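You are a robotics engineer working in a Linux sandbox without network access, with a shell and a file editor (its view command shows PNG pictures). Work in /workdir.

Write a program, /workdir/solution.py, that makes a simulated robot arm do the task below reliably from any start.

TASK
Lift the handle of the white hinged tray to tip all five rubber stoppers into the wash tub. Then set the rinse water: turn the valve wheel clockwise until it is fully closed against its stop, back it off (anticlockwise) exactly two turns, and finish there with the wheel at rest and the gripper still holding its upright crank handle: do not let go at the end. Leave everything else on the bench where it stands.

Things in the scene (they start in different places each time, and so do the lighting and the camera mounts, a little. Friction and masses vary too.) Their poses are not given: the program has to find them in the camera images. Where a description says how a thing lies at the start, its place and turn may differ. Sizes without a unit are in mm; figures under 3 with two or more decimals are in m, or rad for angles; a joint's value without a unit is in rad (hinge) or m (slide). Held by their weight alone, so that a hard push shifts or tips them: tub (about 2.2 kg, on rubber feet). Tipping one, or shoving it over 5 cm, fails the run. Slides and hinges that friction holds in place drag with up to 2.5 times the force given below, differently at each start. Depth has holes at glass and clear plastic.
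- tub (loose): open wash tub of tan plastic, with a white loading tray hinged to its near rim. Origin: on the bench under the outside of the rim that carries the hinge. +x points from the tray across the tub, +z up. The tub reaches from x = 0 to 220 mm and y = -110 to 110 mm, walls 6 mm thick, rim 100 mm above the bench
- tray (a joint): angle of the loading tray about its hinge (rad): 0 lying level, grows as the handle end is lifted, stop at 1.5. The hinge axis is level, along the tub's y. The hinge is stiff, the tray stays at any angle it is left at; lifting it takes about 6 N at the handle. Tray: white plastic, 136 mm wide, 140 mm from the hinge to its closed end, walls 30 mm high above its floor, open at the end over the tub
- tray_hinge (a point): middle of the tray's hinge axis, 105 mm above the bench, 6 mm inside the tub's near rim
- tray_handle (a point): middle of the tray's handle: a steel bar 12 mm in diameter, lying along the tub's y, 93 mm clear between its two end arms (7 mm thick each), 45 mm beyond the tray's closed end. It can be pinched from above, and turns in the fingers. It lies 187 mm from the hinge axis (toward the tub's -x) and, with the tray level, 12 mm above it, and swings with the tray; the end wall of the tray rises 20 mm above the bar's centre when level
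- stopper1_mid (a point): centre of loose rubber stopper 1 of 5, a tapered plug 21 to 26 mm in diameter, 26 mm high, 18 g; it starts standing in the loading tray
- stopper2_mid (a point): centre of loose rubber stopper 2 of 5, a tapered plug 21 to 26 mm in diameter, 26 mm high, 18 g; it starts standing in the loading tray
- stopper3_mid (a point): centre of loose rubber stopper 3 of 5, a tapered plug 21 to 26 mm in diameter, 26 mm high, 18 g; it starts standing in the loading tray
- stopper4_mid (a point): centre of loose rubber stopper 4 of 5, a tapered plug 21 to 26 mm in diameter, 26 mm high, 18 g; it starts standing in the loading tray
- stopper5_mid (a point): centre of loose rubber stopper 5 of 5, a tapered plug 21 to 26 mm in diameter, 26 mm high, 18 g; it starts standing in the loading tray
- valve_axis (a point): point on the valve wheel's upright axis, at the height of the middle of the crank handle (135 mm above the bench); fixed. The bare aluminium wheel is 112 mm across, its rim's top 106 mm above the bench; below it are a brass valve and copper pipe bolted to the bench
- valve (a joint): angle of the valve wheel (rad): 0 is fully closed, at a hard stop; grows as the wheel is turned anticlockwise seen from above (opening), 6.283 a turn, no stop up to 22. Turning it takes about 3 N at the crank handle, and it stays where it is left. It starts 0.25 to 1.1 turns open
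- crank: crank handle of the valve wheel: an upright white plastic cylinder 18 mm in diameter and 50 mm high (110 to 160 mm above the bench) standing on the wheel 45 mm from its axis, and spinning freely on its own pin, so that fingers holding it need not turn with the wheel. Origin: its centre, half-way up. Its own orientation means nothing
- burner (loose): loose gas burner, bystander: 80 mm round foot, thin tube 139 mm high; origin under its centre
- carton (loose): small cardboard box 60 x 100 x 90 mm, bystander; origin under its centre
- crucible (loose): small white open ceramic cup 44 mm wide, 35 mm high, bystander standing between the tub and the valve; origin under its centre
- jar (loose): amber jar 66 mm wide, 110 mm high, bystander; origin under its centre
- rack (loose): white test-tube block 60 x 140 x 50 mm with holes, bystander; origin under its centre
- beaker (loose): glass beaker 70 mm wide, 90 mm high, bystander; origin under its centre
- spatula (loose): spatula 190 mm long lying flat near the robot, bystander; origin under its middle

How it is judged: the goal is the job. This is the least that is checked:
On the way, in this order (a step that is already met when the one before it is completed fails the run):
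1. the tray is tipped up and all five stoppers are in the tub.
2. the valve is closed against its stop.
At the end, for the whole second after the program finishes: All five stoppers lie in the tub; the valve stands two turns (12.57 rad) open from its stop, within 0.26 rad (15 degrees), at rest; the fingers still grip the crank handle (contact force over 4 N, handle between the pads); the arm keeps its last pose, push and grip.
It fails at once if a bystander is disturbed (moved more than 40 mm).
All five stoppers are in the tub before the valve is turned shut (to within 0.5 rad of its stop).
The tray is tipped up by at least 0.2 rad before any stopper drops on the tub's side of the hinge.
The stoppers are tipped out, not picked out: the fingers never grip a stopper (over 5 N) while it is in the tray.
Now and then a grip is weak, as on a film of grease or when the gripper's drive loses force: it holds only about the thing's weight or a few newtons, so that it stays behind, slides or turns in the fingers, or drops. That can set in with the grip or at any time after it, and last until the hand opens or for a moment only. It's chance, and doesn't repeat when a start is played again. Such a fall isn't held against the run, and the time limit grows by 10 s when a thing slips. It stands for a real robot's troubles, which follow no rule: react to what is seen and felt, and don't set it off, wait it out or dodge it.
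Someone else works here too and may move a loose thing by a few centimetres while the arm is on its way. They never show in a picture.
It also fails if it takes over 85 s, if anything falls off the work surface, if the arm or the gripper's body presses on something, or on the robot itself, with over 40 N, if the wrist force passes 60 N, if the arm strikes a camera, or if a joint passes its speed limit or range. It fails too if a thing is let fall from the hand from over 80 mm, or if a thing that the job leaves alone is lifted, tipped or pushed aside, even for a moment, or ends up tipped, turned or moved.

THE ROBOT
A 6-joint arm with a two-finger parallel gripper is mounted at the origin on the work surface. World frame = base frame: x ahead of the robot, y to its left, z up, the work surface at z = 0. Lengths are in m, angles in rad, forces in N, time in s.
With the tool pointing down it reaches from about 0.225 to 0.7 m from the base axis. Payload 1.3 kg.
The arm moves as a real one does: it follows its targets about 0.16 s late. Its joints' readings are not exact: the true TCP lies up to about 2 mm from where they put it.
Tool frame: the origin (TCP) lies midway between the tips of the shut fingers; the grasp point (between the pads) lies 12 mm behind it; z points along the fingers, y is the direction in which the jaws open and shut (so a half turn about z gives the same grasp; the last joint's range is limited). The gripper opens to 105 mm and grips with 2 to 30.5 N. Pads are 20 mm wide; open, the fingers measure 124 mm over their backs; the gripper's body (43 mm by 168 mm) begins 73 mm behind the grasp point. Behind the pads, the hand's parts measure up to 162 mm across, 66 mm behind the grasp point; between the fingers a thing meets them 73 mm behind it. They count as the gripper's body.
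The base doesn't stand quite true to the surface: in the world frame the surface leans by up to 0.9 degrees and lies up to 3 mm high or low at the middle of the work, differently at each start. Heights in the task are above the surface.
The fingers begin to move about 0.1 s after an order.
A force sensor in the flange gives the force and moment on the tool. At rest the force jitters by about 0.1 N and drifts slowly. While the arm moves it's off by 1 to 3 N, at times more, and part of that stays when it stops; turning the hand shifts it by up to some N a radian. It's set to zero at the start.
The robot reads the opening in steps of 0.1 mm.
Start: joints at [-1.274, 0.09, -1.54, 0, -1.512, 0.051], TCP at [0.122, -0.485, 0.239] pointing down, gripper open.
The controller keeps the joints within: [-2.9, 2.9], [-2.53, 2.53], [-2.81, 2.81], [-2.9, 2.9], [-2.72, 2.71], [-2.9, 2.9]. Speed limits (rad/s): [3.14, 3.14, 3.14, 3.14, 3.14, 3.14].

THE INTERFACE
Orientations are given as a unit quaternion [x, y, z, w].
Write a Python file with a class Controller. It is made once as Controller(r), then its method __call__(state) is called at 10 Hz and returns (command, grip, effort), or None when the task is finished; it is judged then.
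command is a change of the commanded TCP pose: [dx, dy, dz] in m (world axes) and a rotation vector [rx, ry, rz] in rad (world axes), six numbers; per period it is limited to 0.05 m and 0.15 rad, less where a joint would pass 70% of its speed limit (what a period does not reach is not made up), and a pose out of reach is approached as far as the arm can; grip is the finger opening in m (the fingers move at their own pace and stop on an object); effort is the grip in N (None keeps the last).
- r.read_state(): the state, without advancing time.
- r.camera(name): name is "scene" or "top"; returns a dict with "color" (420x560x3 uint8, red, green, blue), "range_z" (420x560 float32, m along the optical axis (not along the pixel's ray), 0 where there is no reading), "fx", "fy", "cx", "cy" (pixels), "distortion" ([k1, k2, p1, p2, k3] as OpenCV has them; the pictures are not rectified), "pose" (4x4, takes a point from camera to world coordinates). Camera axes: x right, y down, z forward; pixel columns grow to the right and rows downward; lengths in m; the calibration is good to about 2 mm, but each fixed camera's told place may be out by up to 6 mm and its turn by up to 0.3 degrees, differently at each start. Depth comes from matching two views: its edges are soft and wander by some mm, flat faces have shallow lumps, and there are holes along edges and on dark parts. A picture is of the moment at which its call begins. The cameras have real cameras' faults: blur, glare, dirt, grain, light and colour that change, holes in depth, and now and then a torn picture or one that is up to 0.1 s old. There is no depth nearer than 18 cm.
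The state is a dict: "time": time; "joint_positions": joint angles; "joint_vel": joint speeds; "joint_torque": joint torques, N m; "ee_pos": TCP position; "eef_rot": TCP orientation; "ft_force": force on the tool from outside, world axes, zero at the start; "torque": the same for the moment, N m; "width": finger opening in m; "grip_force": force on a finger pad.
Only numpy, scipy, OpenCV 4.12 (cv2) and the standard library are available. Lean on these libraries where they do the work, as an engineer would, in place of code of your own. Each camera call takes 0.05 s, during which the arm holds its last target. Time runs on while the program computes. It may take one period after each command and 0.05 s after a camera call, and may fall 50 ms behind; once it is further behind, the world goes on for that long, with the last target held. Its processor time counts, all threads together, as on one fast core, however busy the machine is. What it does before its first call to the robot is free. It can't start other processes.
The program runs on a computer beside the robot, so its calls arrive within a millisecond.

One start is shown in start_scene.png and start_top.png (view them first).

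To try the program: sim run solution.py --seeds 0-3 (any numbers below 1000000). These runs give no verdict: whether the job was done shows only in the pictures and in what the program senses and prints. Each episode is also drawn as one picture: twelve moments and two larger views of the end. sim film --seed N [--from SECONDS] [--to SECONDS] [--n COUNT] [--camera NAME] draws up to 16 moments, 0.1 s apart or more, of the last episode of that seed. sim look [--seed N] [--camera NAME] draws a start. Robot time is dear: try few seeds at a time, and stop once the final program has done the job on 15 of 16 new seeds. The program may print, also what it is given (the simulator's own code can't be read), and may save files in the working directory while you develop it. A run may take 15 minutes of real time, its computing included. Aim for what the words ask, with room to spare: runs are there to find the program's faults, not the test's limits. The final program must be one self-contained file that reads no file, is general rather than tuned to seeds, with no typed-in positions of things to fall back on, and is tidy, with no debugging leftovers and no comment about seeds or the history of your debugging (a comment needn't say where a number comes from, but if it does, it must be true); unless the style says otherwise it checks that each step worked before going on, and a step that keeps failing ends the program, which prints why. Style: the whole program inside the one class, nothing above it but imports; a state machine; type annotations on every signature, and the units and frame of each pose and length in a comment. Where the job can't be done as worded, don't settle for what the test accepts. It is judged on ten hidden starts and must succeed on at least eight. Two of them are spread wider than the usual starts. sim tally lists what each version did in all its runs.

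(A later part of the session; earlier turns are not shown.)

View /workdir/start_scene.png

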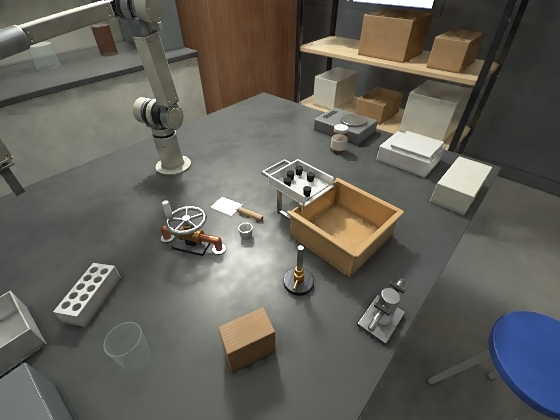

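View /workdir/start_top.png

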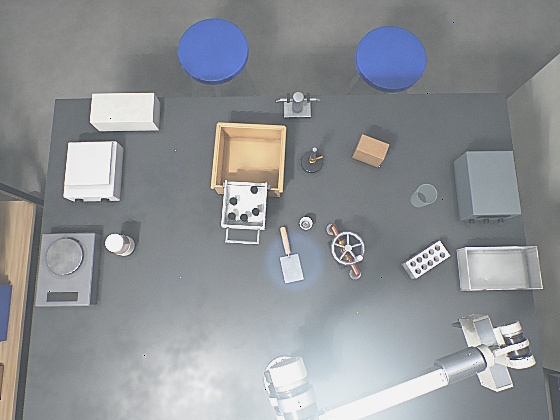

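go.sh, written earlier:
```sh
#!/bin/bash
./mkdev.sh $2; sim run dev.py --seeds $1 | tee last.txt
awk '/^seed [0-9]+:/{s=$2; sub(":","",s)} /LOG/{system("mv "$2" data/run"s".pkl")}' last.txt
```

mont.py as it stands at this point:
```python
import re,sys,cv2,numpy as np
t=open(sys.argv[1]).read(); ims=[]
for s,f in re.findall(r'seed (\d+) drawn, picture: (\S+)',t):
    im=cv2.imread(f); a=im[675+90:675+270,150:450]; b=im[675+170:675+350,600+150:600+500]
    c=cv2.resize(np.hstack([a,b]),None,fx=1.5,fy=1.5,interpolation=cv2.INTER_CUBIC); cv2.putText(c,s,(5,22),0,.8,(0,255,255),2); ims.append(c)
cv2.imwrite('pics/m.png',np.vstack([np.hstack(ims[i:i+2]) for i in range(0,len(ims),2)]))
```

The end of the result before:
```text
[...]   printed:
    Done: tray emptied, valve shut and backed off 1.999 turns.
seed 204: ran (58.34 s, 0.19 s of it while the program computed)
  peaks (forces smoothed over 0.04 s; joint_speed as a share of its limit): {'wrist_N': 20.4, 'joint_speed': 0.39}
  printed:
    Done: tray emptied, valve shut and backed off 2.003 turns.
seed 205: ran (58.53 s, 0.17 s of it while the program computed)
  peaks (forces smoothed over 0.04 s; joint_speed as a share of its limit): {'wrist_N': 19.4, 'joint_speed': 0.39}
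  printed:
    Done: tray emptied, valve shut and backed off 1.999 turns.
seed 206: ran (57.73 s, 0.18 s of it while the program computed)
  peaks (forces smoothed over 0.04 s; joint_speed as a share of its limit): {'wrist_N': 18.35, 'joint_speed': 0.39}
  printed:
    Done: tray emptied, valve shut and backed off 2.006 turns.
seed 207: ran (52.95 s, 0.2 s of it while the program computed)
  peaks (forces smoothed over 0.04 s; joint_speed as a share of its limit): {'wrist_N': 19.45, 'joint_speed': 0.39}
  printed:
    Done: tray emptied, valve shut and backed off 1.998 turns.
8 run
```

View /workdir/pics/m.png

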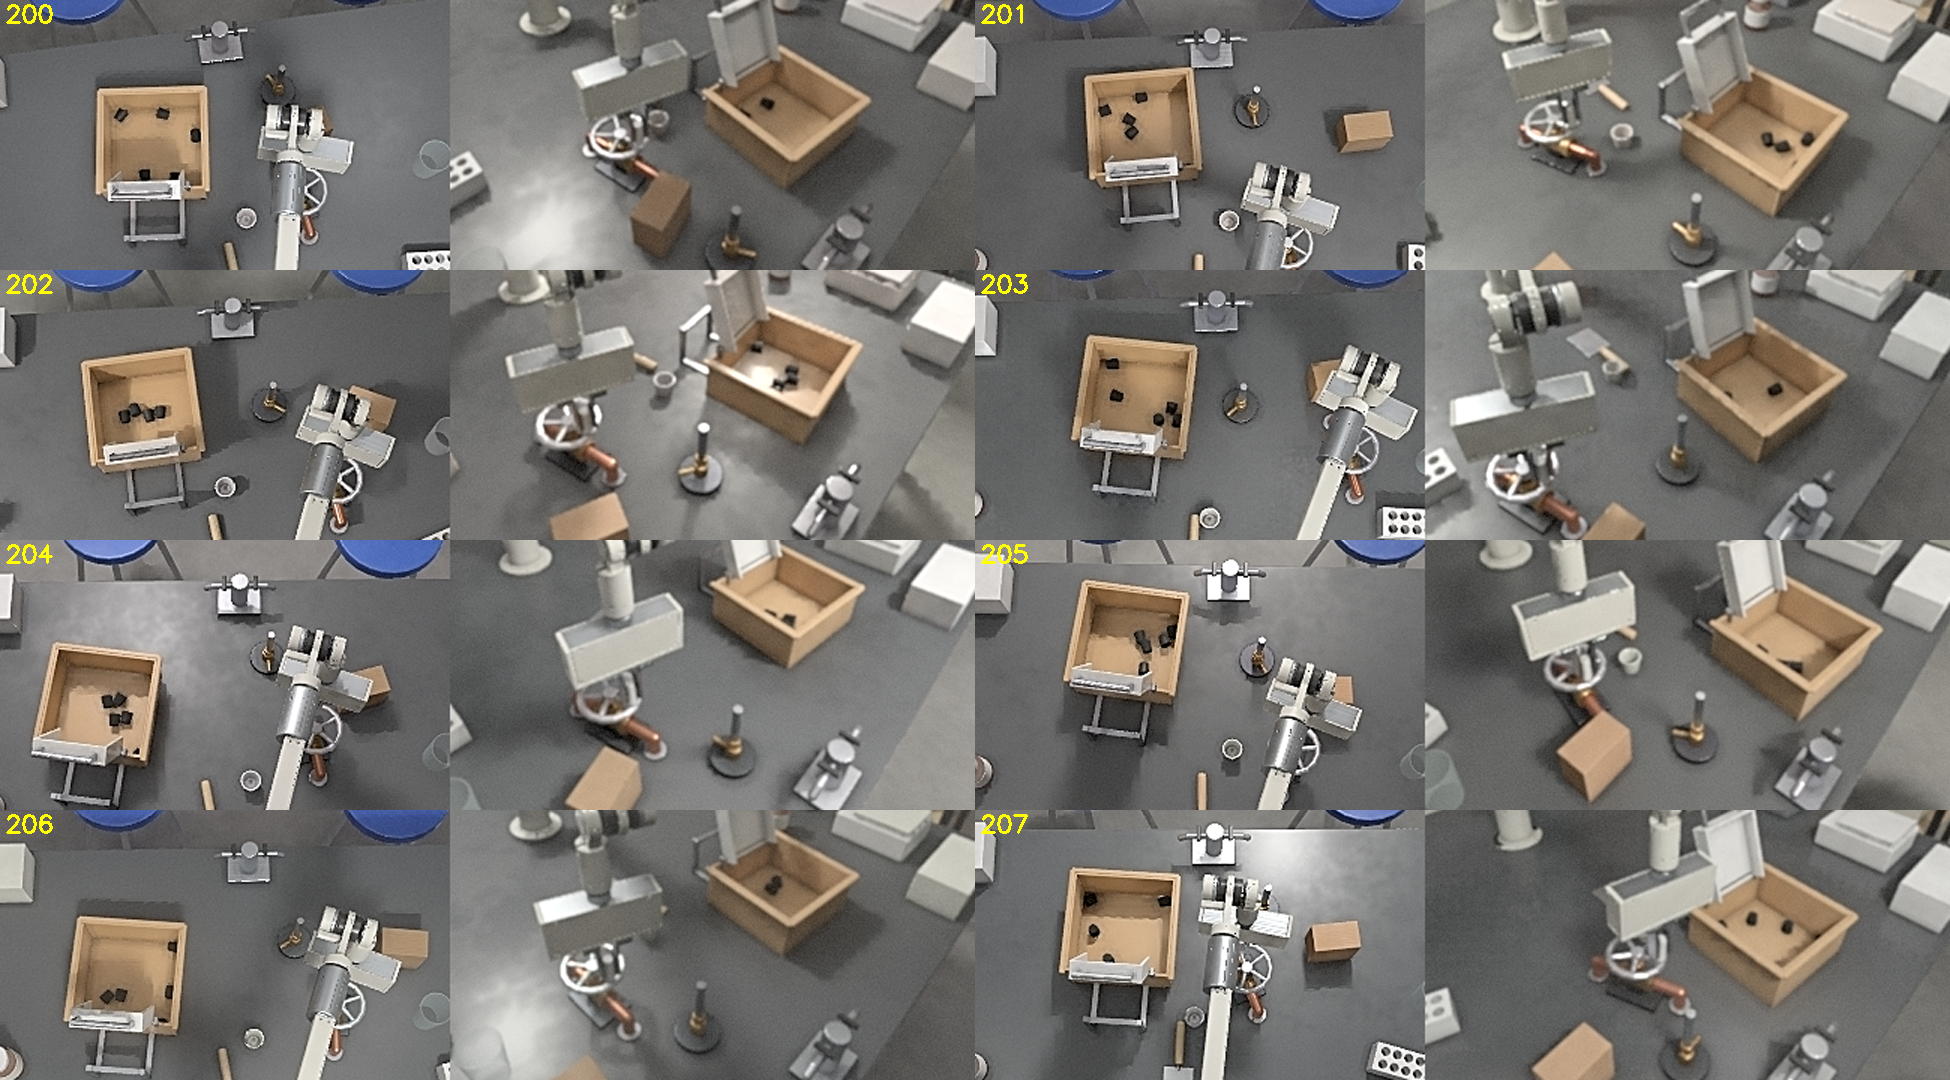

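```bash
cd /workdir; sed -n 1,445p solution.py
```

```bash
cd /workdir; cat spy.py > fault.py; cat >> fault.py <<'E'

_Spy = Controller
class Controller(_Spy):
    _done=None; _until=-1
    def holding(s,w):
        return True if s.state['time']<s._until else super().holding(w)
    def __call__(s,st):
        out=super().__call__(st)
        if s._done is None: s._done=set(); s._k=int(s.planes['top'][2]*1e6)%2 if s.planes else None
        if out is None: return None
        if s._k is None and s.planes: s._k=int(s.planes['top'][2]*1e6)%2
        k=s._k or 0
        for key,cond,dur in(('t',s.phase=='tip_tray' and s.tilt>(.1,.5)[k],.4),('c',s.phase=='close_valve' and s.force()@s.crank_arm(s.angle+np.pi/2)/.045>11 and s.first_angle-s.angle>1,.4),('o',s.phase=='check_valve',1.0)):
            if cond and key not in s._done and key!=('c','o')[k]: s._done.add(key); s._until=st['time']+dur*(key!='o'); s._open=st['time']+dur+.15; print('  inject',key,round(st['time'],1))
        if st['time']<getattr(s,'_open',0) and s.grip==0: return out[0],.034,out[2]
        return out
E
./go.sh 14-16 fault.py
```

```text
from collections import Counter, deque
from collections.abc import Callable, Generator
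from typing import Any

import cv2
import numpy as np
from scipy.optimize import least_squares, minimize
from scipy.spatial.transform import Rotation


class Controller:
    """Tips the stoppers into the tub, shuts the valve and backs it off two turns.

    Each state is a generator that yields once per control period and returns
    the name of the next state.

    Units are m, rad, N and s. Frames:
      world  the robot's base frame
      bench  world x and y, with z the height above the (slightly leaning) bench
      tub    origin under the hinged rim, +x across the tub, +z up
      tray   origin on the hinge, the tub's axes turned by the tray's tilt
      wheel  origin on the bench under the valve axis, +x along a spoke, +z up
    A planar pose is (x m, y m, yaw rad) in the bench frame.
    """

    Steps = Generator[None, None, Any]
    View = dict[str, Any]

    DT = 0.1                                 # s, control period
    CAMERAS = ("top", "scene")
    MAX_VISITS = 6                           # entries into one state before giving up

    GRASP_DEPTH = 0.02                       # m behind the TCP; deep, as the bar rolls on the pads
    SHOULDER = np.array([0.0, 0.0, 0.223])   # m, world
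    WRIST_LENGTH = 0.264                     # m, grasp point to wrist centre along tool z
    EASY_REACH = 0.765                       # m, shoulder to wrist with the elbow still bent
    HAND_RATE = 0.9                          # rad/s, mean turning rate in free moves
    TOUCH_EFFORT = 2.5                       # N, pinch that feels for a handle
    FIRM_EFFORT = 30.0                       # N, grip for working a handle
    BUMP_FORCE = 8.0                         # N, ends a guarded move
    OVERLOAD = 40.0                          # N, ends work on a handle

    HINGE = np.array([0.006, 0.0, 0.105])    # m, tub frame
    HANDLE = np.array([-0.187, 0.0, 0.012])  # m, tray frame
    BAR_WIDTH = 0.012                        # m
    BAR_OPENING = 0.042                      # m, leaves a finger room between bar and end wall
    POUR_TILT = 1.2                          # rad, tray angle for pouring
    STEEP_TILT = 1.4                         # rad, tray angle if a stopper stays behind
    TILT_RATE = 0.2                          # rad/s
    LEAN_RATE = 0.45                         # rad/s
    STROKE = 0.4                             # rad of tilt per stroke
    TWIST_LEAD = 0.08                        # rad that the hand turns before the tray does
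    TWIST_RATIO = 1.25                       # rad that the hand turns per rad of tilt
    TRAY_GIVE = 5e-5                         # m/N per period, yielding to forces across the arc

    WHEEL_HEIGHT = 0.104                     # m, bench frame, rim and spokes
    SPOKE_PITCH = 2 * np.pi / 5              # rad; the crank stands on one of five spokes
    CRANK_RADIUS = 0.045                     # m, from the valve axis
    CRANK_GRASP_HEIGHT = 0.143               # m, bench frame; the pads then span its middle
    CRANK_WIDTH = 0.018                      # m
    CRANK_OPENING = 0.05                     # m
    CRANK_GIVE = 3e-5                        # m/N per period, yielding to vertical force
    CLOSE_RATE = 0.6                         # rad/s
    OPEN_RATE = 1.0                          # rad/s
    STOP_FORCE = 15.0                        # N along the circle, twice the wheel's top drag
    BACK_OFF = 4 * np.pi                     # rad

    # ------------------------------------------------------------ state machine

    def __init__(self, r: Any) -> None:
        cv2.setNumThreads(1)
        self.robot = r
        self.state = r.read_state()

        self.target = np.array(self.state["ee_pos"])  # m, world, wanted TCP
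        self.target_rot = Rotation.from_quat(self.state["eef_rot"])  # tool to world
        self.sent, self.sent_rot = self.target, self.target_rot  # the same, as last commanded
        tool_x = self.target_rot.apply([1, 0, 0])
        self.point = self.held_point()       # m, world, wanted grasp point
        self.yaw = float(np.arctan2(tool_x[1], tool_x[0]))  # rad, world, heading of tool x
        self.lean = 0.0                      # rad about the tub's y, fingers toward its +x
        self.grip = float(self.state["width"])  # m
        self.effort = 10.0                   # N
        self.bias = np.zeros(3)              # N, world, force reading without contact

        self.rays: dict[str, np.ndarray] = {}    # per camera and pixel: world m per m of range
        self.planes: dict[str, np.ndarray] = {}  # per camera: bench as world z = a x + b y + c
        self.bench = np.zeros(3)             # mean of those planes
        self.level = Rotation.identity()     # turns world z onto the bench's normal

        self.tub = np.zeros(3)               # planar pose
        self.tub_offset = np.zeros(3)        # planar pose, best estimate minus the scene camera's
        self.tilt = 0.0                      # rad, tray angle
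        self.tilt_goal = self.POUR_TILT      # rad
        self.hinge = np.zeros(3)             # m, world, centre of the grasp point's arc
        self.stopper_shade = 0.0             # the stoppers' brightness in the scene camera
        self.axis = np.zeros(2)              # m, world xy of the valve axis
        self.axis_seen = np.zeros(2)         # m, the same according to the scene camera
        self.axis_felt = False               # whether self.axis has been corrected by touch
        self.centre = np.zeros(3)            # m, world, centre of the grasp point's circle
        self.trail: deque[np.ndarray] = deque(maxlen=20)  # m, world xy, latest points on it
        self.angle = 0.0                     # rad, world heading of the crank, counting turns
        self.first_angle = 0.0               # rad, self.angle at the start
        self.stop: float | None = None       # rad, self.angle with the valve shut

        self.states: dict[str, Callable[[], Controller.Steps]] = {
            step.__name__: step for step in (
                self.survey, self.approach_tray, self.grasp_bar, self.tip_tray, self.check_tray,
                self.release_bar, self.leave_tray, self.grasp_crank, self.close_valve,
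                self.open_valve, self.check_valve, self.release_crank)}
        self.visits: Counter[str] = Counter()
        self.trouble = ""
        self.phase = "survey"
        self.running = self.survey()

    def __call__(self, state: dict[str, Any]) -> tuple[np.ndarray, float, float] | None:
        self.state = state
        while True:
            try:
                next(self.running)
                break
            except StopIteration as end:
                self.phase = end.value
            if self.phase == "done":
                turns = (self.angle - self.stop) / (2 * np.pi)
                print(f"Done: tray emptied, valve shut and backed off {turns:.3f} turns.")
                return None
            self.visits[self.phase] += 1
            if self.phase == "failed" or self.visits[self.phase] > self.MAX_VISITS:
                print(f"Giving up: {self.trouble}.")
                return None
            self.running = self.states[self.phase]()
        turn = (self.target_rot * self.sent_rot.inv()).as_rotvec()
        command = np.r_[self.target - self.sent, turn]  # m and rad, world
        self.sent, self.sent_rot = self.target, self.target_rot
        return command, self.grip, self.effort

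    def setback(self, reason: str, next_state: str) -> str:
        """Reports a check that did not pass and hands on the state that deals with it."""
        self.trouble = reason
        print(f"{self.state['time']:.1f} s, {self.phase}: {reason}")
        return next_state

    # ------------------------------------------------------------------- states

    def survey(self) -> Steps:
        """Finds the bench, the tub and the valve with both cameras."""
        yield
        views = [self.capture(name, 5) for name in self.CAMERAS]
        self.bench = np.mean(list(self.planes.values()), axis=0)
        self.level = Rotation.from_rotvec([self.bench[1], -self.bench[0], 0])

        guess = self.match_tub(views, np.radians(np.arange(-180, 180, 5)))
        scores, tubs = zip(*(self.fit_tub(view, guess, 0.0) for view in views))
        if np.mean(scores) < 1.0:
            return self.setback("the tub is not to be seen", "survey")
        self.tub = np.mean(tubs, axis=0)
        self.tub_offset = self.tub - tubs[-1]
        self.stopper_shade = float(np.percentile(self.tray_layers(views[-1])[0], 6))

        score, wheels = self.find_wheel(views)
        angle = self.find_crank(views, wheels)
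        if score < 0.35 or angle is None:
            return self.setback("the valve is not to be seen", "survey")
        self.axis, self.axis_seen = wheels[:, :2].mean(axis=0), wheels[-1, :2]
        self.angle = self.first_angle = angle
        return "approach_tray"

    def approach_tray(self) -> Steps:
        """Hovers over the tray's handle and looks again, as the tub may have been moved."""
        self.grip = self.BAR_OPENING
        bar = self.bar_point()
        hover = bar + (0, 0, 0.06)  # m, world
        yaw = self.jaw_yaw(self.tub[2], bar)
        if np.linalg.norm(hover - self.point) > 0.15:
            yield from self.move(hover + (0, 0, 0.05), yaw)
        yield from self.move(hover, yaw, self.reach_lean(hover), speed=0.12)
        if self.look_at_tray() is None:
            return self.setback("the tub is not to be seen", "approach_tray")
        if np.linalg.norm(self.bar_point() - bar) > 0.006:
            return self.setback("the tray's handle has moved", "approach_tray")
        return "grasp_bar"

    def grasp_bar(self) -> Steps:
        """Lowers the fingers round the handle bar, centres on it and grips."""
        bar, yaw = self.bar_point(), self.jaw_yaw(self.tub[2], self.point, self.yaw)
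        yield from self.move(np.r_[bar[:2], self.point[2]], yaw, self.lean)
        yield from self.tare()
        lean = self.reach_lean(bar)
        if not (yield from self.move(bar, yaw, lean, speed=0.05, guard=self.BUMP_FORCE)):
            return self.setback("the fingers bumped on the way to the bar", "release_bar")
        if not (yield from self.take(self.BAR_WIDTH)):
            return self.setback("no firm grip on the bar", "release_bar")
        return "tip_tray"

    def tip_tray(self) -> Steps:
        """Raises the tray in strokes, checking after each that the tub still stands flat.

        The hinge is stiff enough for a plain lift to lever the tub over. So in each stroke
        the hand turns faster than the tray, and the pads' friction on the bar helps to turn
        the hinge. Between strokes the hand swings back while the tray stays put.
        """
        self.hinge = self.point - self.bar_arm(self.tilt)
        while self.tilt < self.tilt_goal - 0.01:
            start, end = self.tilt, min(self.tilt + self.STROKE, self.tilt_goal)  # rad
            last_lean = self.reach_lean(self.hinge + self.bar_arm(end), least=-0.2)
            first_lean = last_lean + self.TWIST_RATIO * (end - start)
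            fault = ((yield from self.swing(start, first_lean + self.TWIST_LEAD))
                     or (yield from self.swing(start, first_lean))
                     or (yield from self.swing(end, last_lean)))
            if fault:
                return self.setback(fault, "release_bar")
            yield from self.wait(0.2)
            if self.tub_pitch() > 0.07:
                yield from self.swing(start, last_lean)
                return self.setback("the tub rocks instead of the tray rising", "release_bar")
        return "check_tray"

    def check_tray(self) -> Steps:
        """Makes sure that the tray stands steep and that no stopper is left in it."""
        yield from self.wait(0.4)
        view = self.look_at_tray()
        if view is None:
            return self.setback("the tub is not to be seen", "check_tray")
        if self.tilt < self.POUR_TILT - 0.2:
            return self.setback("the tray stayed behind the hand", "release_bar")
        if self.stopper_in_tray(view):
            self.tilt_goal = self.STEEP_TILT
            return self.setback("a stopper is still in the tray", "tip_tray")
        return "leave_tray"

    def release_bar(self) -> Steps:
        """Lets go and backs off for a new try."""
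        yield from self.let_go(self.BAR_OPENING)
        above = self.point + (0, 0, 0.055)  # m, world
        yield from self.move(above, self.yaw, self.reach_lean(above), speed=0.12)
        self.look_at_tray()
        return "approach_tray"

    def leave_tray(self) -> Steps:
        """Lets go of the raised tray and swings round to the valve, inside the tray's radius."""
        yield from self.let_go(self.BAR_OPENING)
        above = self.point + (0, 0, 0.045)  # m, world
        yield from self.move(above, self.yaw, self.reach_lean(above), speed=0.1)
        if self.state["width"] < self.BAR_OPENING - 0.005:
            return self.setback("the fingers did not open", "failed")
        radius = min(np.linalg.norm(above[:2]) - 0.08, 0.55)  # m, from the base axis
        inside = np.r_[self.axis * radius / np.linalg.norm(self.axis), above[2]]  # m, world
        yield from self.move(inside, self.jaw_yaw(self.heading(self.axis), inside, self.yaw))
        return "grasp_crank"

    def grasp_crank(self) -> Steps:
        """Grips the crank; the first time, a light pinch crosswise centres it on the pads."""
        self.grip = self.CRANK_OPENING
        arm = self.crank_arm(self.angle)
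        crank = self.to_world(np.r_[self.axis, self.CRANK_GRASP_HEIGHT]) + arm  # m, world
        grip_yaw = self.jaw_yaw(self.heading(self.axis) + np.pi / 2, crank)
        cross_yaw = self.jaw_yaw(self.heading(self.axis), crank, self.yaw)
        yaw = grip_yaw if self.axis_felt else cross_yaw
        yield from self.move(crank + (0, 0, 0.06), yaw)
        yield from self.tare()
        if not (yield from self.move(crank, yaw, speed=0.05, guard=self.BUMP_FORCE)):
            return self.setback("the fingers bumped on the way to the crank", "release_crank")
        if not self.axis_felt:
            if not (yield from self.pinch(self.CRANK_WIDTH)):
                return self.setback("the crank is not between the fingers", "release_crank")
            self.grip, self.effort = self.CRANK_OPENING, 10.0
            yield from self.wait(0.3)
            yield from self.move(self.point, grip_yaw)
        if not (yield from self.take(self.CRANK_WIDTH)):
            return self.setback("no firm grip on the crank", "release_crank")

        seen = self.spoke_angle()
        self.angle = self.angle if seen is None else seen
        self.centre = np.r_[self.held_point()[:2], self.point[2]] - self.crank_arm(self.angle)
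        self.axis, self.axis_felt = self.centre[:2].copy(), True
        self.trail.clear()
        return "close_valve" if self.stop is None else "open_valve"

    def close_valve(self) -> Steps:
        """Turns clockwise until the wheel stands still under a firm push."""
        wanted = self.angle  # rad, world heading
        recent = deque([self.angle], maxlen=3)  # rad, the wheel over the last two periods
        while self.angle > self.first_angle - self.BACK_OFF:
            wanted -= self.CLOSE_RATE * self.DT
            fault = yield from self.turn_to(wanted)
            if fault:
                return self.setback(fault, "release_crank")
            anticlockwise = self.crank_arm(self.angle + np.pi / 2) / self.CRANK_RADIUS
            recent.append(self.angle)
            stalled = recent[0] - recent[-1] < 0.7 * self.CLOSE_RATE * self.DT
            if stalled and self.force() @ anticlockwise > self.STOP_FORCE:
                yield from self.ease_off()
                if not self.wheel_in_step():
                    return self.setback("the crank has slid in the fingers", "release_crank")
                self.stop = self.angle
                return "open_valve"
        return self.setback("the valve has no stop within two turns", "failed")

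    def open_valve(self) -> Steps:
        """Turns to two turns from the stop, slowing down as the wheel gets there."""
        wanted = self.angle  # rad, world heading
        step_limit = self.OPEN_RATE * self.DT  # rad
        while abs(left := self.stop + self.BACK_OFF - self.angle) > 0.02:
            wanted += np.sign(left) * min(0.12 * abs(left) + 0.006, step_limit)
            fault = yield from self.turn_to(wanted)
            if fault:
                return self.setback(fault, "release_crank")
        return "check_valve"

    def check_valve(self) -> Steps:
        """Comes to rest, then checks the grip and the wheel's angle."""
        yield from self.ease_off()
        in_step = self.wheel_in_step()
        yield
        if not self.holding(self.CRANK_WIDTH):
            return self.setback("the grip on the crank gave way", "release_crank")
        if not in_step:
            return self.setback("the crank has slid in the fingers", "release_crank")
        if abs(self.stop + self.BACK_OFF - self.angle) > 0.07:
            return self.setback("the wheel came to rest off its mark", "open_valve")
        return "done"

    def release_crank(self) -> Steps:
        """Lets go, clears the camera's view and finds the crank again, keeping the turn count."""
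        yield from self.let_go(self.CRANK_OPENING)
        yield from self.move(self.point + (0, 0, 0.06), self.yaw, speed=0.12)
        aside = self.axis * (1 - 0.07 / np.linalg.norm(self.axis))  # m, bench xy
        yield from self.move(self.to_world(np.r_[aside, 0.22]), self.yaw)
        for _ in range(3):
            view = self.capture("scene", 3)
            angle = self.find_crank([view], self.fit_wheel(view, self.axis_seen, 0.002)[1][None])
            if angle is not None:
                self.angle = self.nearest(angle, self.angle)
                return "grasp_crank"
            yield
        return self.setback("the crank is not to be seen", "failed")

    # ------------------------------------------------------------ tray and wheel

    def tray_to_tub(self, points: np.ndarray, tilt: float) -> np.ndarray:
        """Tray-frame points (m) in the tub frame (m) at a tilt (rad)."""
        return self.HINGE + Rotation.from_rotvec([0, tilt, 0]).apply(points)

    def bar_arm(self, tilt: float) -> np.ndarray:
        """Vector from the hinge to the bar (m, world) at a tilt (rad)."""
        return (self.level * Rotation.from_euler("ZY", [self.tub[2], tilt])).apply(self.HANDLE)

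    def bar_point(self) -> np.ndarray:
        """Middle of the handle bar (m, world)."""
        return self.to_world(self.place(self.tub, self.HINGE)[0, 0]) + self.bar_arm(self.tilt)

    def reach_lean(self, point: np.ndarray, least: float = 0.0) -> float:
        """Smallest lean (rad) that keeps the elbow bent at a grasp point (m, world)."""
        reach = np.linalg.norm(point + (0, 0, self.WRIST_LENGTH) - self.SHOULDER)  # m
        return float(np.clip((reach - self.EASY_REACH) / self.WRIST_LENGTH, least, 0.4))

    def swing(self, tilt: float, lean: float) -> Steps:
        """Takes the held bar to a tilt and the hand to a lean (rad); returns a fault or ''."""
        start = np.array([self.tilt, self.lean])
        change = np.array([tilt, lean]) - start
        for share in self.ramp(np.max(abs(change) / (self.TILT_RATE, self.LEAN_RATE))):
            self.tilt, lean_now = start + share * change
            arm = self.bar_arm(self.tilt)
            along = self.bar_arm(self.tilt + np.pi / 2) / np.linalg.norm(arm)
            force = self.force()
            self.hinge += self.TRAY_GIVE * (force - (force @ along) * along)
            self.aim(self.hinge + arm, self.yaw, lean_now)
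            yield
            if not self.holding(self.BAR_WIDTH):
                return "the grip on the bar gave way"
            if np.linalg.norm(self.force()) > self.OVERLOAD:
                return "the tray is jammed"
        return ""

    def crank_arm(self, angle: float) -> np.ndarray:
        """Vector from the valve axis to the crank (m, world) at a heading (rad)."""
        return self.CRANK_RADIUS * self.level.apply([np.cos(angle), np.sin(angle), 0])

    def turn_to(self, wanted: float) -> Steps:
        """Leads the crank toward a heading (rad) for one period; returns a fault or ''."""
        self.centre[2] += self.CRANK_GIVE * self.force()[2]
        self.aim(self.centre + self.crank_arm(wanted), self.yaw)
        yield
        if not self.holding(self.CRANK_WIDTH):
            return "the grip on the crank gave way"
        if np.linalg.norm(self.force()) > self.OVERLOAD or abs(wanted - self.angle) > 1.0:
            return "the wheel is jammed"
        self.track_wheel()
        if np.linalg.norm(self.centre[:2] - self.axis) > 0.007:
            return "the crank has slid in the fingers"
        return ""

    def track_wheel(self) -> None:
        """Updates the circle's centre and the crank's heading from the path the wheel imposes."""
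        here = self.held_point()[:2]  # m, world
        if not self.trail or np.linalg.norm(here - self.trail[-1]) > 0.002:
            self.trail.append(here)
            trail, known = np.array(self.trail), self.centre[:2].copy()

            def misfit(centre: np.ndarray) -> np.ndarray:
                off_circle = np.linalg.norm(trail - centre, axis=1) - self.CRANK_RADIUS
                return 1000 * np.r_[off_circle, 1.5 * (centre - known)]  # mm

            self.centre[:2] = least_squares(misfit, known, method="lm").x
        self.angle = self.nearest(self.heading(here - self.centre[:2]), self.angle)

    def ease_off(self) -> Steps:
        """Takes the push off the crank and lets the wheel come to rest."""
        self.aim(self.centre + self.crank_arm(self.angle), self.yaw)
        yield from self.wait(0.6)
        self.track_wheel()

    def wheel_in_step(self) -> bool:
        """False if the spokes are seen to stand at another angle than the hand says."""
        seen = self.spoke_angle()
        return seen is None or abs(seen - self.angle) < 0.09

    # ------------------------------------------------------------- arm and hand

    @staticmethod
    def heading(vector: np.ndarray) -> float:
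        """Direction (rad) of a world vector, seen from above."""
        return float(np.arctan2(vector[1], vector[0]))

    @staticmethod
    def nearest(angle: float, reference: float, period: float = 2 * np.pi) -> float:
        """The equivalent of an angle (rad) that lies nearest to a reference (rad)."""
        return reference + (angle - reference + period / 2) % period - period / 2

    def jaw_yaw(self, direction: float, point: np.ndarray, present: float | None = None) -> float:
        """Tool yaw (rad) with the jaws along a world direction (rad) at a point (m, world).

        Of the two that do, this is the one nearer the last joint's mid-range, or the
        one nearer the present yaw if that leaves the joint well within its range.
        """
        mid_range = self.heading(point)
        if present is not None:
            yaw = self.nearest(direction + np.pi / 2, present, np.pi)
            if abs(yaw - mid_range) < 2.3:
                return yaw
        return self.nearest(direction + np.pi / 2, mid_range, np.pi)

    def to_world(self, point: np.ndarray) -> np.ndarray:
        """A bench-frame point (m) in the world frame (m)."""
```

```text
seed 14: ran (71.81 s, 0.21 s of it while the program computed)
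  peaks (forces smoothed over 0.04 s; joint_speed as a share of its limit): {'wrist_N': 17.03, 'joint_speed': 0.42}
  printed:
      t5.6 approach_tray look [ 0.645  0.24  -0.153] [0.5 0.1 2.6] tilt 0.00->0.00
      t8.3 pinch True [ 0.6 -0.8  1.4]
      inject t 10.6
      stroke Ft mean 3.4 max 6.3 r 186.9
    11.0 s, tip_tray: the grip on the bar gave way
      tip force med 7.1 max 13.4
      t12.5 release_bar look [ 0.646  0.24  -0.15 ] [-0.9  0.2 -5.6] tilt 0.20->0.08
      t13.1 approach_tray look [ 0.645  0.24  -0.156] [ 0.1 -0.2  2.8] tilt 0.08->0.08
      t15.8 pinch True [ 0.2 -0.7  1.4]
      stroke Ft mean 6.8 max 8.2 r 187.9
      t19.8 pitch 0.0 tilt 0.48
      stroke Ft mean 5.5 max 7.4 r 190.6
      t24.0 pitch 0.0 tilt 0.88
      stroke Ft mean 5.0 max 6.4 r 193.7
      t27.6 pitch 0.0 tilt 1.20
      tip force med 7.3 max 14.2
      t28.1 check_tray look [ 0.645  0.24  -0.153] [-1.6 -0.4 16.4] tilt 1.20->1.06
      t35.2 pinch True [ 0.5 -0.8  1.4]
      t38.2 pinch True [-1.  -2.7  0.2]
      t38.5 grasp_crank spokes 0.0 angle 5.018 stop None shift  
      t48.7 close_valve spokes -0.02 angle -0.197 stop None shift [ 0.1 -0.1] 
      open force med 7.2 max 13.3 axis [ 0.64  -0.219] closed by 5.21
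      inject o 62.5
      t63.1 check_valve spokes -0.04 angle 12.363 stop -0.197 shift [ 0.1 -0.2] ERR -0.006
    63.4 s, check_valve: the grip on the crank gave way
      t69.1 pinch True [ 0.4 -0.3  2.2]
      t69.4 grasp_crank spokes 0.0 angle 12.360 stop -0.197 shift [ 0.1 -0.2] ERR -0.009
      open force med 0.0 max 0.0 axis [ 0.641 -0.219] closed by 5.21
      t70.2 check_valve spokes 0.0 angle 12.360 stop -0.197 shift [ 0. -0.] ERR -0.009
    Done: tray emptied, valve shut and backed off 1.999 turns.
    LOG /workdir/data/r_25338_4368.pkl done 70.4083
seed 15: ran (69.2 s, 0.2 s of it while the program computed)
  peaks (forces smoothed over 0.04 s; joint_speed as a share of its limit): {'wrist_N': 16.59, 'joint_speed': 0.39}
  printed:
      t5.4 approach_tray look [ 0.67   0.187 -0.107] [0.4 0.1 0. ] tilt 0.00->0.00
      t8.4 pinch True [-4.4  0.3 -2.4]
      inject t 10.8
      stroke Ft mean 5.4 max 8.8 r 185.7
    11.2 s, tip_tray: the grip on the bar gave way
      tip force med 8.5 max 11.7
      t12.7 release_bar look [ 0.671  0.188 -0.107] [ -1.3   1.  -12.1] tilt 0.20->0.08
      t13.3 approach_tray look [ 0.669  0.189 -0.119] [0.4 0.2 2.1] tilt 0.08->0.08
      t16.4 pinch True [-3.5  0.4 -2.7]
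      stroke Ft mean 6.5 max 8.1 r 188.2
      t20.4 pitch 0.0 tilt 0.48
      stroke Ft mean 6.0 max 7.4 r 187.6
      t24.6 pitch 0.0 tilt 0.88
      stroke Ft mean 4.8 max 6.5 r 186.4
      t28.2 pitch 0.0 tilt 1.20
      tip force med 6.5 max 10.9
      t28.8 check_tray look [ 0.67   0.189 -0.117] [-3.7 -0.2 15.3] tilt 1.20->1.20
      t36.2 pinch True [-1.9  0.7 -1.9]
      t39.2 pinch True [-0.5 -1.   0.4]
      t39.5 grasp_crank spokes 0.0 angle 3.222 stop None shift  
      t46.4 close_valve spokes -0.01 angle -0.027 stop None shift [ 0.1 -0. ] 
      open force med 7.6 max 13.6 axis [ 0.576 -0.279] closed by 3.25
      inject o 60.0
      t60.6 check_valve spokes -0.05 angle 12.554 stop -0.027 shift [-0.  0.] ERR 0.015
    60.9 s, check_valve: the grip on the crank gave way
      t66.5 pinch True [-0.2 -0.4  0.4]
      t66.8 grasp_crank spokes -0.01 angle 12.549 stop -0.027 shift [-0.  0.] ERR 0.010
      open force med 0.0 max 0.0 axis [ 0.576 -0.279] closed by 3.25
      t67.5 check_valve spokes 0.0 angle 12.539 stop -0.027 shift [ 0. -0.] ERR 0.000
    Done: tray emptied, valve shut and backed off 2.000 turns.
    LOG /workdir/data/r_25339_48186.pkl done 67.8
seed 16: ran (71.1 s, 0.2 s of it while the program computed)
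  peaks (forces smoothed over 0.04 s; joint_speed as a share of its limit): {'wrist_N': 20.44, 'joint_speed': 0.39}
  printed:
      t5.5 approach_tray look [ 0.63   0.176 -0.213] [ 0.6  0.1 -1.5] tilt 0.00->0.00
      t8.7 pinch True [-2.4  0.8 -1.1]
      inject t 10.9
      stroke Ft mean 3.6 max 7.2 r 184.3
    11.3 s, tip_tray: the grip on the bar gave way
      tip force med 8.2 max 11.3
      t12.8 release_bar look [ 0.631  0.176 -0.215] [-0.3 -0.5  9.7] tilt 0.20->0.10
      t13.5 approach_tray look [ 0.63   0.175 -0.205] [-0.4  0.   3.3] tilt 0.10->0.10
      t17.1 pinch True [-4.2  0.7 -2.3]
      stroke Ft mean 6.7 max 7.8 r 189.1
      t21.1 pitch 0.0 tilt 0.50
      stroke Ft mean 5.0 max 6.6 r 189.8
      t25.2 pitch 0.0 tilt 0.90
      stroke Ft mean 4.9 max 5.8 r 188.3
      t28.6 pitch 0.0 tilt 1.20
      tip force med 6.6 max 11.9
      t29.1 check_tray look [ 0.63   0.175 -0.202] [-2.5 -0.6 10.8] tilt 1.20->1.17
      t36.1 pinch True [-0.4  0.3  0.3]
      t39.5 pinch True [ 0.9  1.7 -0.2]
      t39.8 grasp_crank spokes 0.0 angle 4.558 stop None shift  
      t48.2 close_valve spokes 0.0 angle 0.216 stop None shift [-0.2  0. ] 
      open force med 6.6 max 13.3 axis [ 0.493 -0.264] closed by 4.34
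      inject o 62.0
      t62.6 check_valve spokes 0.01 angle 12.800 stop 0.216 shift [-0.1  0.3] ERR 0.017
    62.9 s, check_valve: the grip on the crank gave way
      t68.4 pinch True [-0.2 -0.3  0.4]
      t68.7 grasp_crank spokes -0.01 angle 12.786 stop 0.216 shift [-0.1  0.3] ERR 0.004
      open force med 0.0 max 0.0 axis [ 0.492 -0.264] closed by 4.34
      t69.5 check_valve spokes 0.01 angle 12.776 stop 0.216 shift [-0. -0.] ERR -0.006
    Done: tray emptied, valve shut and backed off 1.999 turns.
    LOG /workdir/data/r_25340_94591.pkl done 69.7
seed 14 drawn, picture: /workdir/pics/film_48_14.png
seed 15 drawn, picture: /workdir/pics/film_48_15.png
seed 16 drawn, picture: /workdir/pics/film_48_16.png
3 run
```

```bash
cd /workdir; sim run solution.py --seeds 208-215 | tee b2.txt | grep -v drawn; python3 mont.py b2.txt; sim tally | tail -30
python3 - <<'E'
import ast
t=ast.parse(open('/workdir/solution.py').read())
print([type(n).__name__ for n in t.body])
print('unannotated:',[f.name for f in ast.walk(t) if isinstance(f,ast.FunctionDef) and (f.returns is None or any(a.annotation is None and a.arg!='self' for a in f.args.args))])
E
cat > diff.py <<'E'
import re,cv2,numpy as np
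t=open('b1.txt').read()+open('b2.txt').read(); ims=[]
for s,f in re.findall(r'seed (\d+) drawn, picture: (\S+)',t):
    im=cv2.imread(f); a=im[:225,:300].astype(int); b=im[450:675,900:1200].astype(int)
    g=lambda x:x.mean(2).astype('uint8'); c=cv2.resize(np.dstack([g(b),g(b),g(a)]),None,fx=1.6,fy=1.6,interpolation=cv2.INTER_CUBIC); cv2.putText(c,s,(5,350),0,.7,(0,255,255),2); ims.append(c)
cv2.imwrite('pics/d.png',np.vstack([np.hstack(ims[i:i+4]) for i in range(0,16,4)]))
E
python3 diff.py
```

View /workdir/pics/m.png

View /workdir/pics/d.png

```text
seed 208: ran (57.33 s, 0.18 s of it while the program computed)
  peaks (forces smoothed over 0.04 s; joint_speed as a share of its limit): {'wrist_N': 16.93, 'joint_speed': 0.39}
  printed:
    Done: tray emptied, valve shut and backed off 1.999 turns.
seed 209: ran (56.03 s, 0.18 s of it while the program computed)
  peaks (forces smoothed over 0.04 s; joint_speed as a share of its limit): {'wrist_N': 21.65, 'joint_speed': 0.39}
  printed:
    Done: tray emptied, valve shut and backed off 2.002 turns.
seed 210: ran (52.73 s, 0.18 s of it while the program computed)
  peaks (forces smoothed over 0.04 s; joint_speed as a share of its limit): {'wrist_N': 19.94, 'joint_speed': 0.39}
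  printed:
    Done: tray emptied, valve shut and backed off 1.999 turns.
seed 211: ran (59.98 s, 0.23 s of it while the program computed)
  peaks (forces smoothed over 0.04 s; joint_speed as a share of its limit): {'wrist_N': 17.83, 'joint_speed': 0.39}
  printed:
    Done: tray emptied, valve shut and backed off 1.999 turns.
seed 212: ran (55.14 s, 0.19 s of it while the program computed)
  peaks (forces smoothed over 0.04 s; joint_speed as a share of its limit): {'wrist_N': 18.36, 'joint_speed': 0.39}
  printed:
    Done: tray emptied, valve shut and backed off 1.999 turns.
seed 213: ran (58.12 s, 0.17 s of it while the program computed)
  peaks (forces smoothed over 0.04 s; joint_speed as a share of its limit): {'wrist_N': 23.68, 'joint_speed': 0.39}
  printed:
    Done: tray emptied, valve shut and backed off 1.998 turns.
seed 214: ran (57.83 s, 0.17 s of it while the program computed)
  peaks (forces smoothed over 0.04 s; joint_speed as a share of its limit): {'wrist_N': 19.93, 'joint_speed': 0.39}
  printed:
    Done: tray emptied, valve shut and backed off 1.998 turns.
seed 215: ran (58.03 s, 0.18 s of it while the program computed)
  peaks (forces smoothed over 0.04 s; joint_speed as a share of its limit): {'wrist_N': 23.14, 'joint_speed': 0.39}
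  printed:
    Done: tray emptied, valve shut and backed off 1.998 turns.
8 run
versions 1-1: 8 runs
version 2, kin.py: 1 runs, on seeds 0; peak wrist force 0 N, highest fall 0 mm, largest shift of a thing to be left alone 0 mm
version 3, dev.py: 1 runs, on seeds 0; peak wrist force 19 N, highest fall 96 mm, largest shift of a thing to be left alone 0 mm
version 4, dev.py: 4 runs, on seeds 1-4; peak wrist force 22 N, highest fall 120 mm, largest shift of a thing to be left alone 0 mm
version 5, dev.py: 4 runs, on seeds 5-8; peak wrist force 32 N, highest fall 106 mm, largest shift of a thing to be left alone 0 mm
version 6, dev.py: 3 runs, on seeds 9-11; peak wrist force 24 N, highest fall 100 mm, largest shift of a thing to be left alone 0 mm
version 7, dev.py: 2 runs, on seeds 12-13; peak wrist force 19 N, highest fall 112 mm, largest shift of a thing to be left alone 0 mm
version 8, solution.py: 8 runs, on seeds 100-107; peak wrist force 27 N, highest fall 150 mm, largest shift of a thing to be left alone 0 mm
version 9, dev.py: 2 runs, on seeds 101,103; peak wrist force 11 N, highest fall 0 mm, largest shift of a thing to be left alone 0 mm
version 10, dev.py: 3 runs, on seeds 101,103,107; peak wrist force 19 N, highest fall 118 mm, largest shift of a thing to be left alone 0 mm
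version 11, dev.py: 1 runs, on seeds 100; peak wrist force 13 N, highest fall 117 mm, largest shift of a thing to be left alone 0 mm
version 12, solution.py as it stands: 16 runs, on seeds 200-215; peak wrist force 26 N, highest fall 118 mm, largest shift of a thing to be left alone 0 mm
version 13, dev.py: 3 runs, on seeds 14-16; peak wrist force 20 N, highest fall 126 mm, largest shift of a thing to be left alone 0 mm
['ImportFrom', 'ImportFrom', 'ImportFrom', 'Import', 'Import', 'ImportFrom', 'ImportFrom', 'ClassDef']
unannotated: []
```

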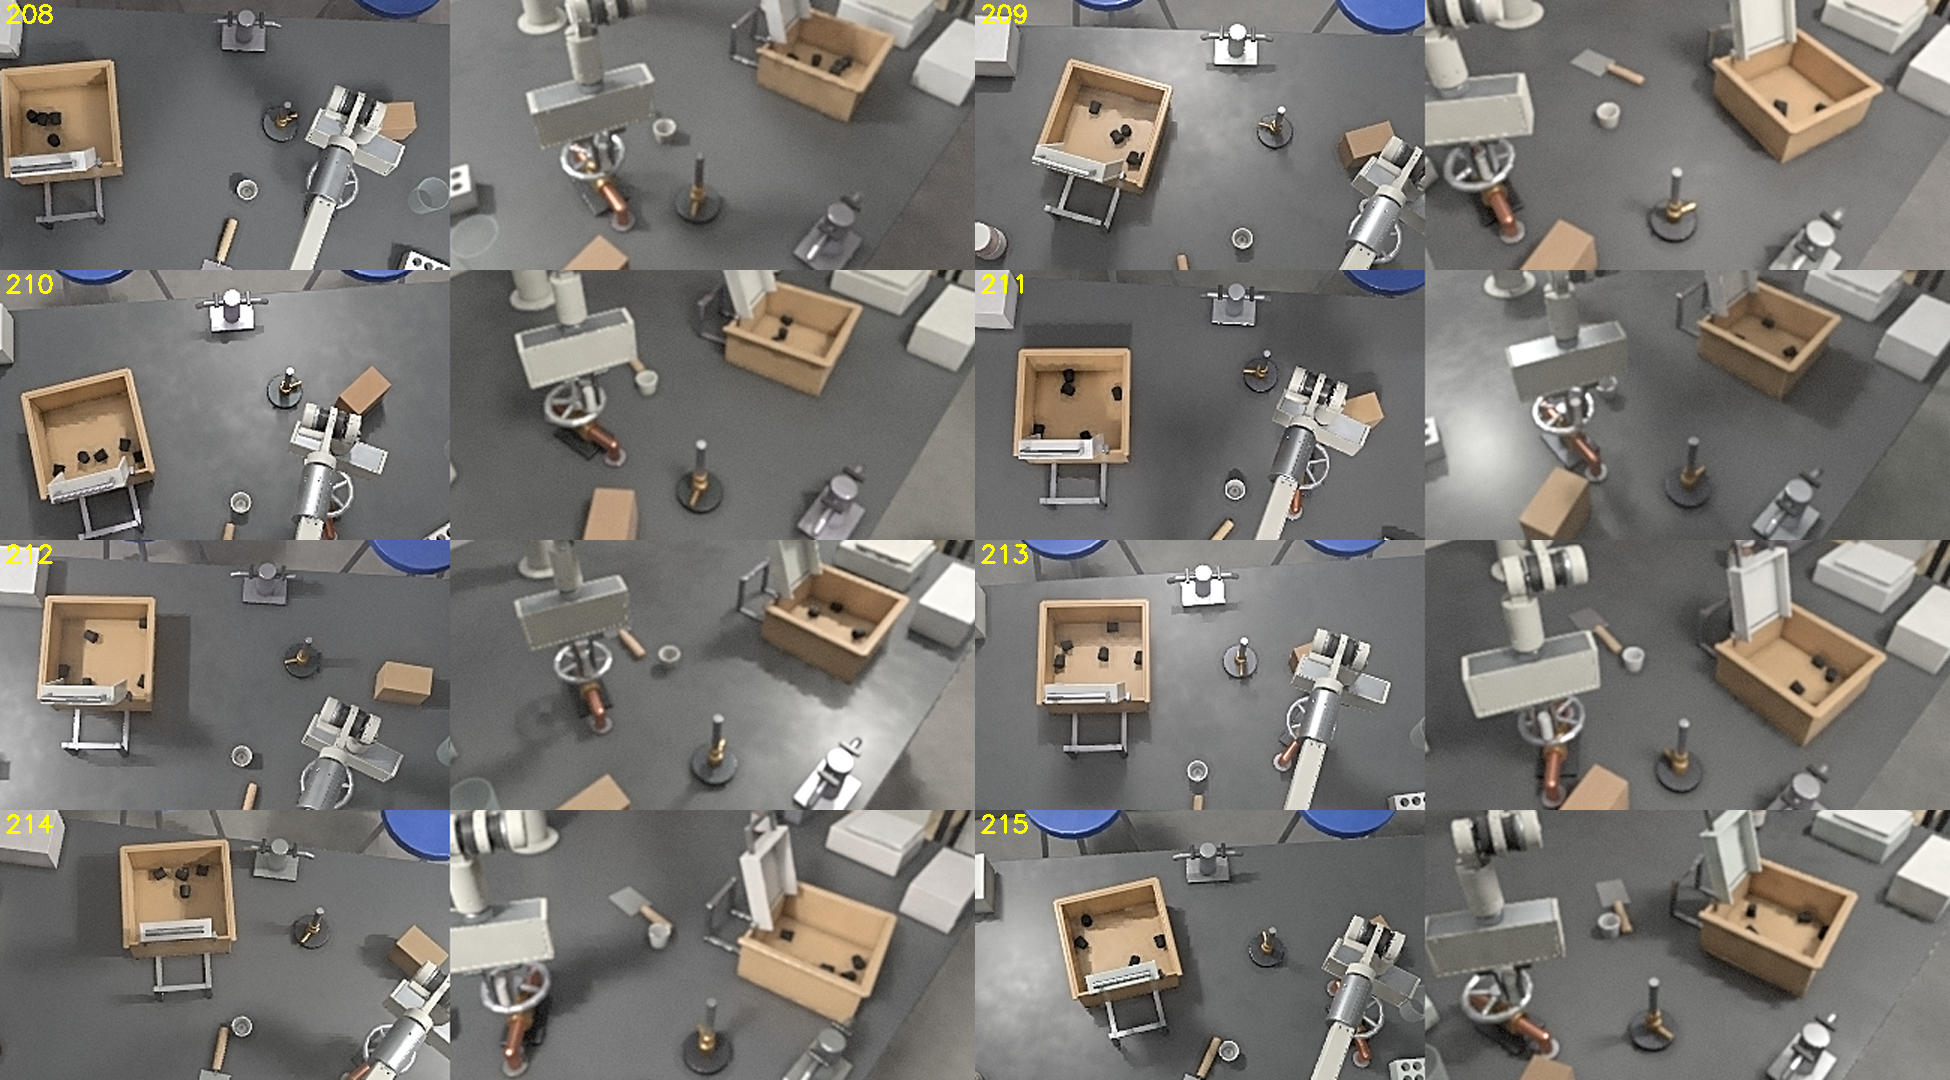

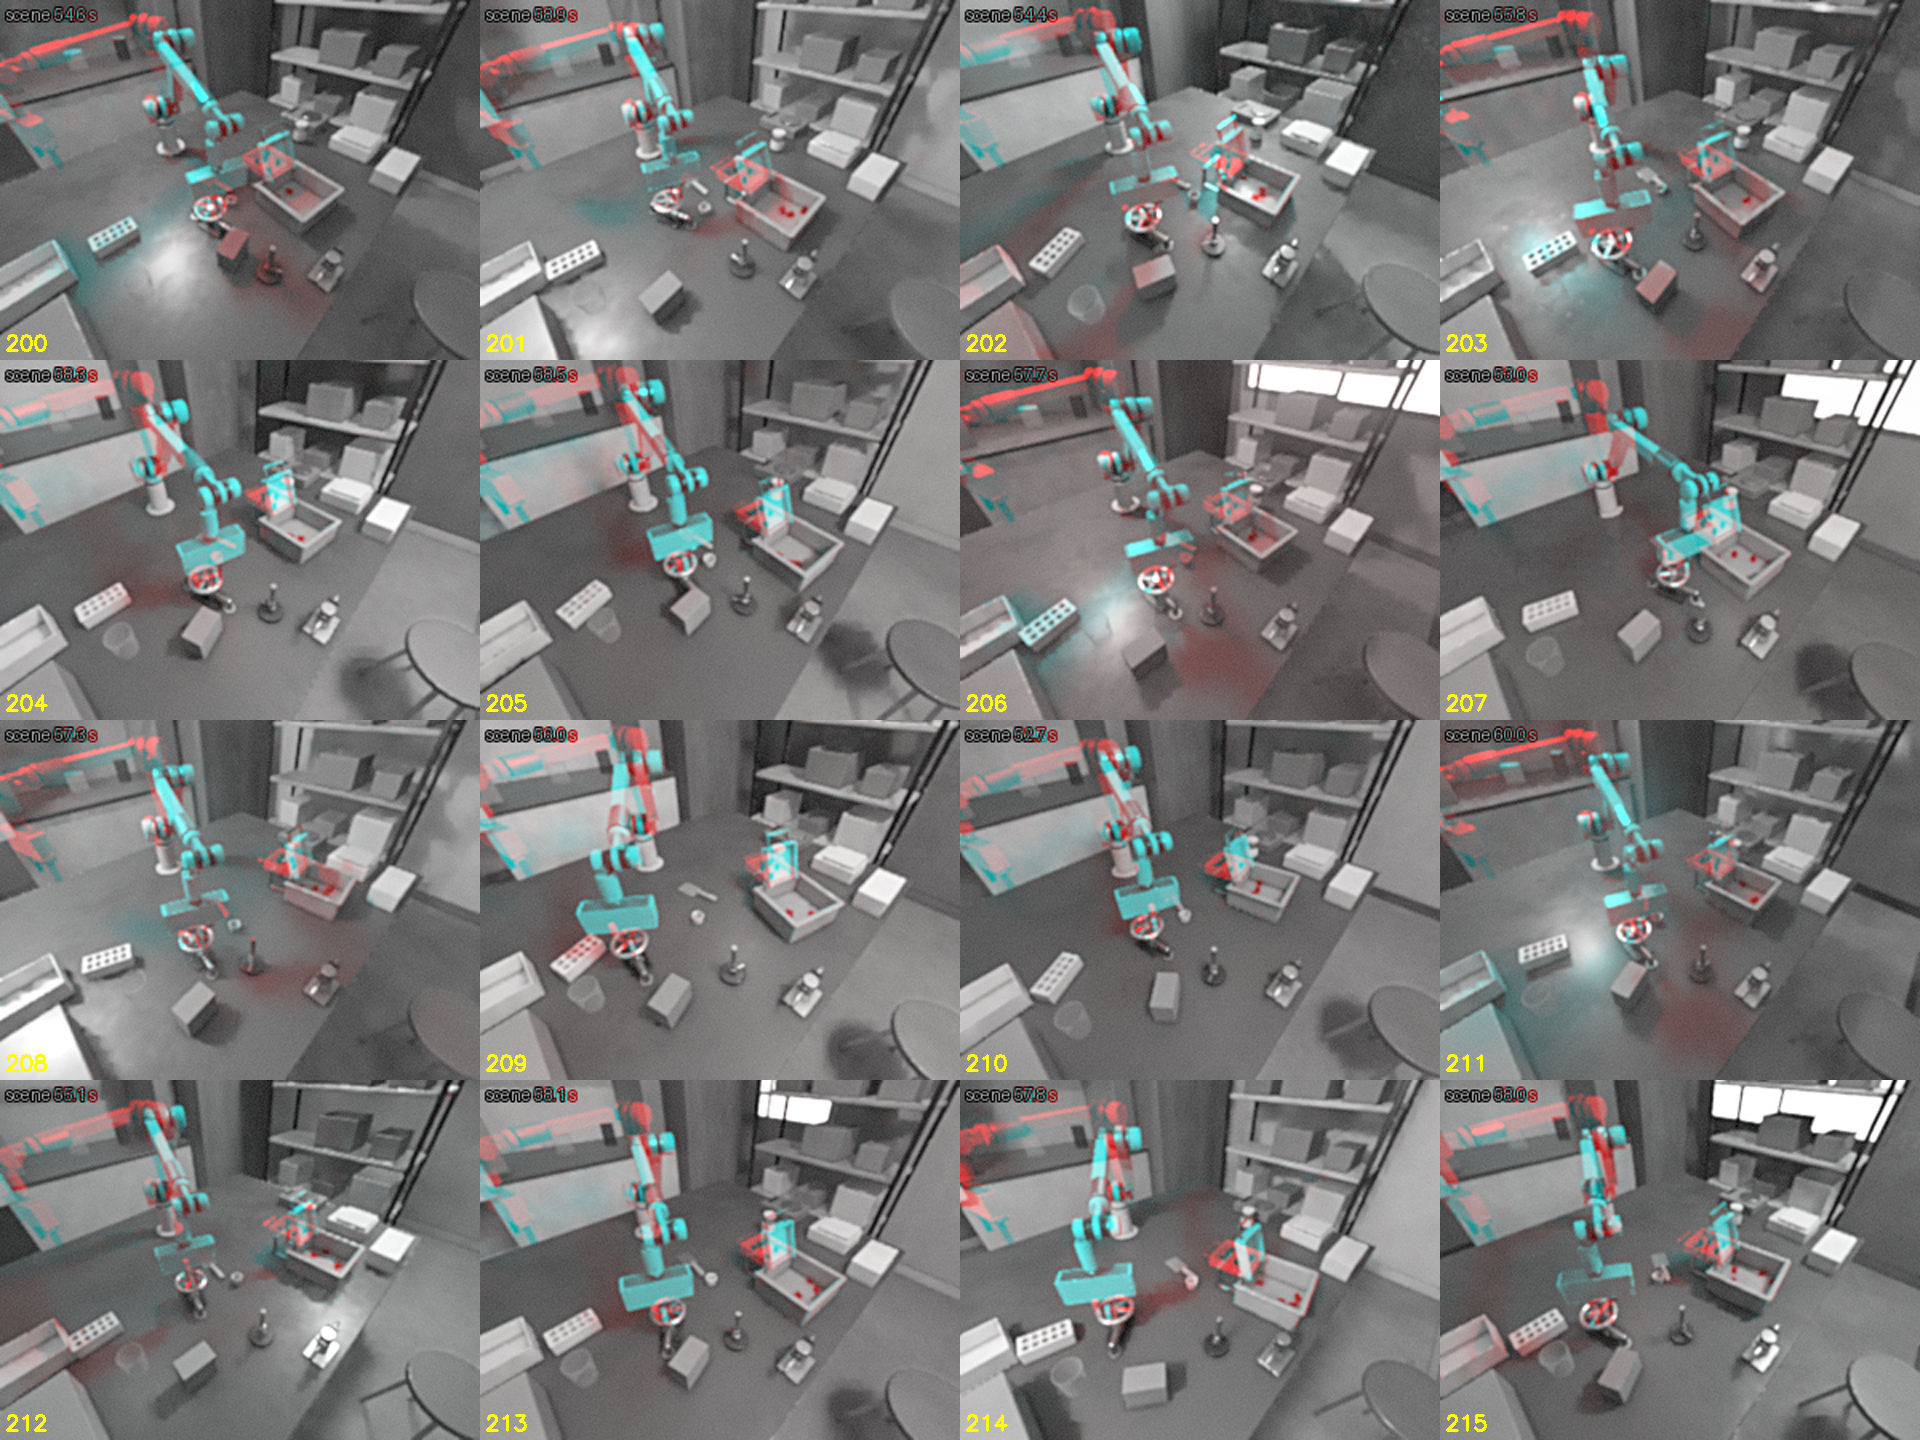

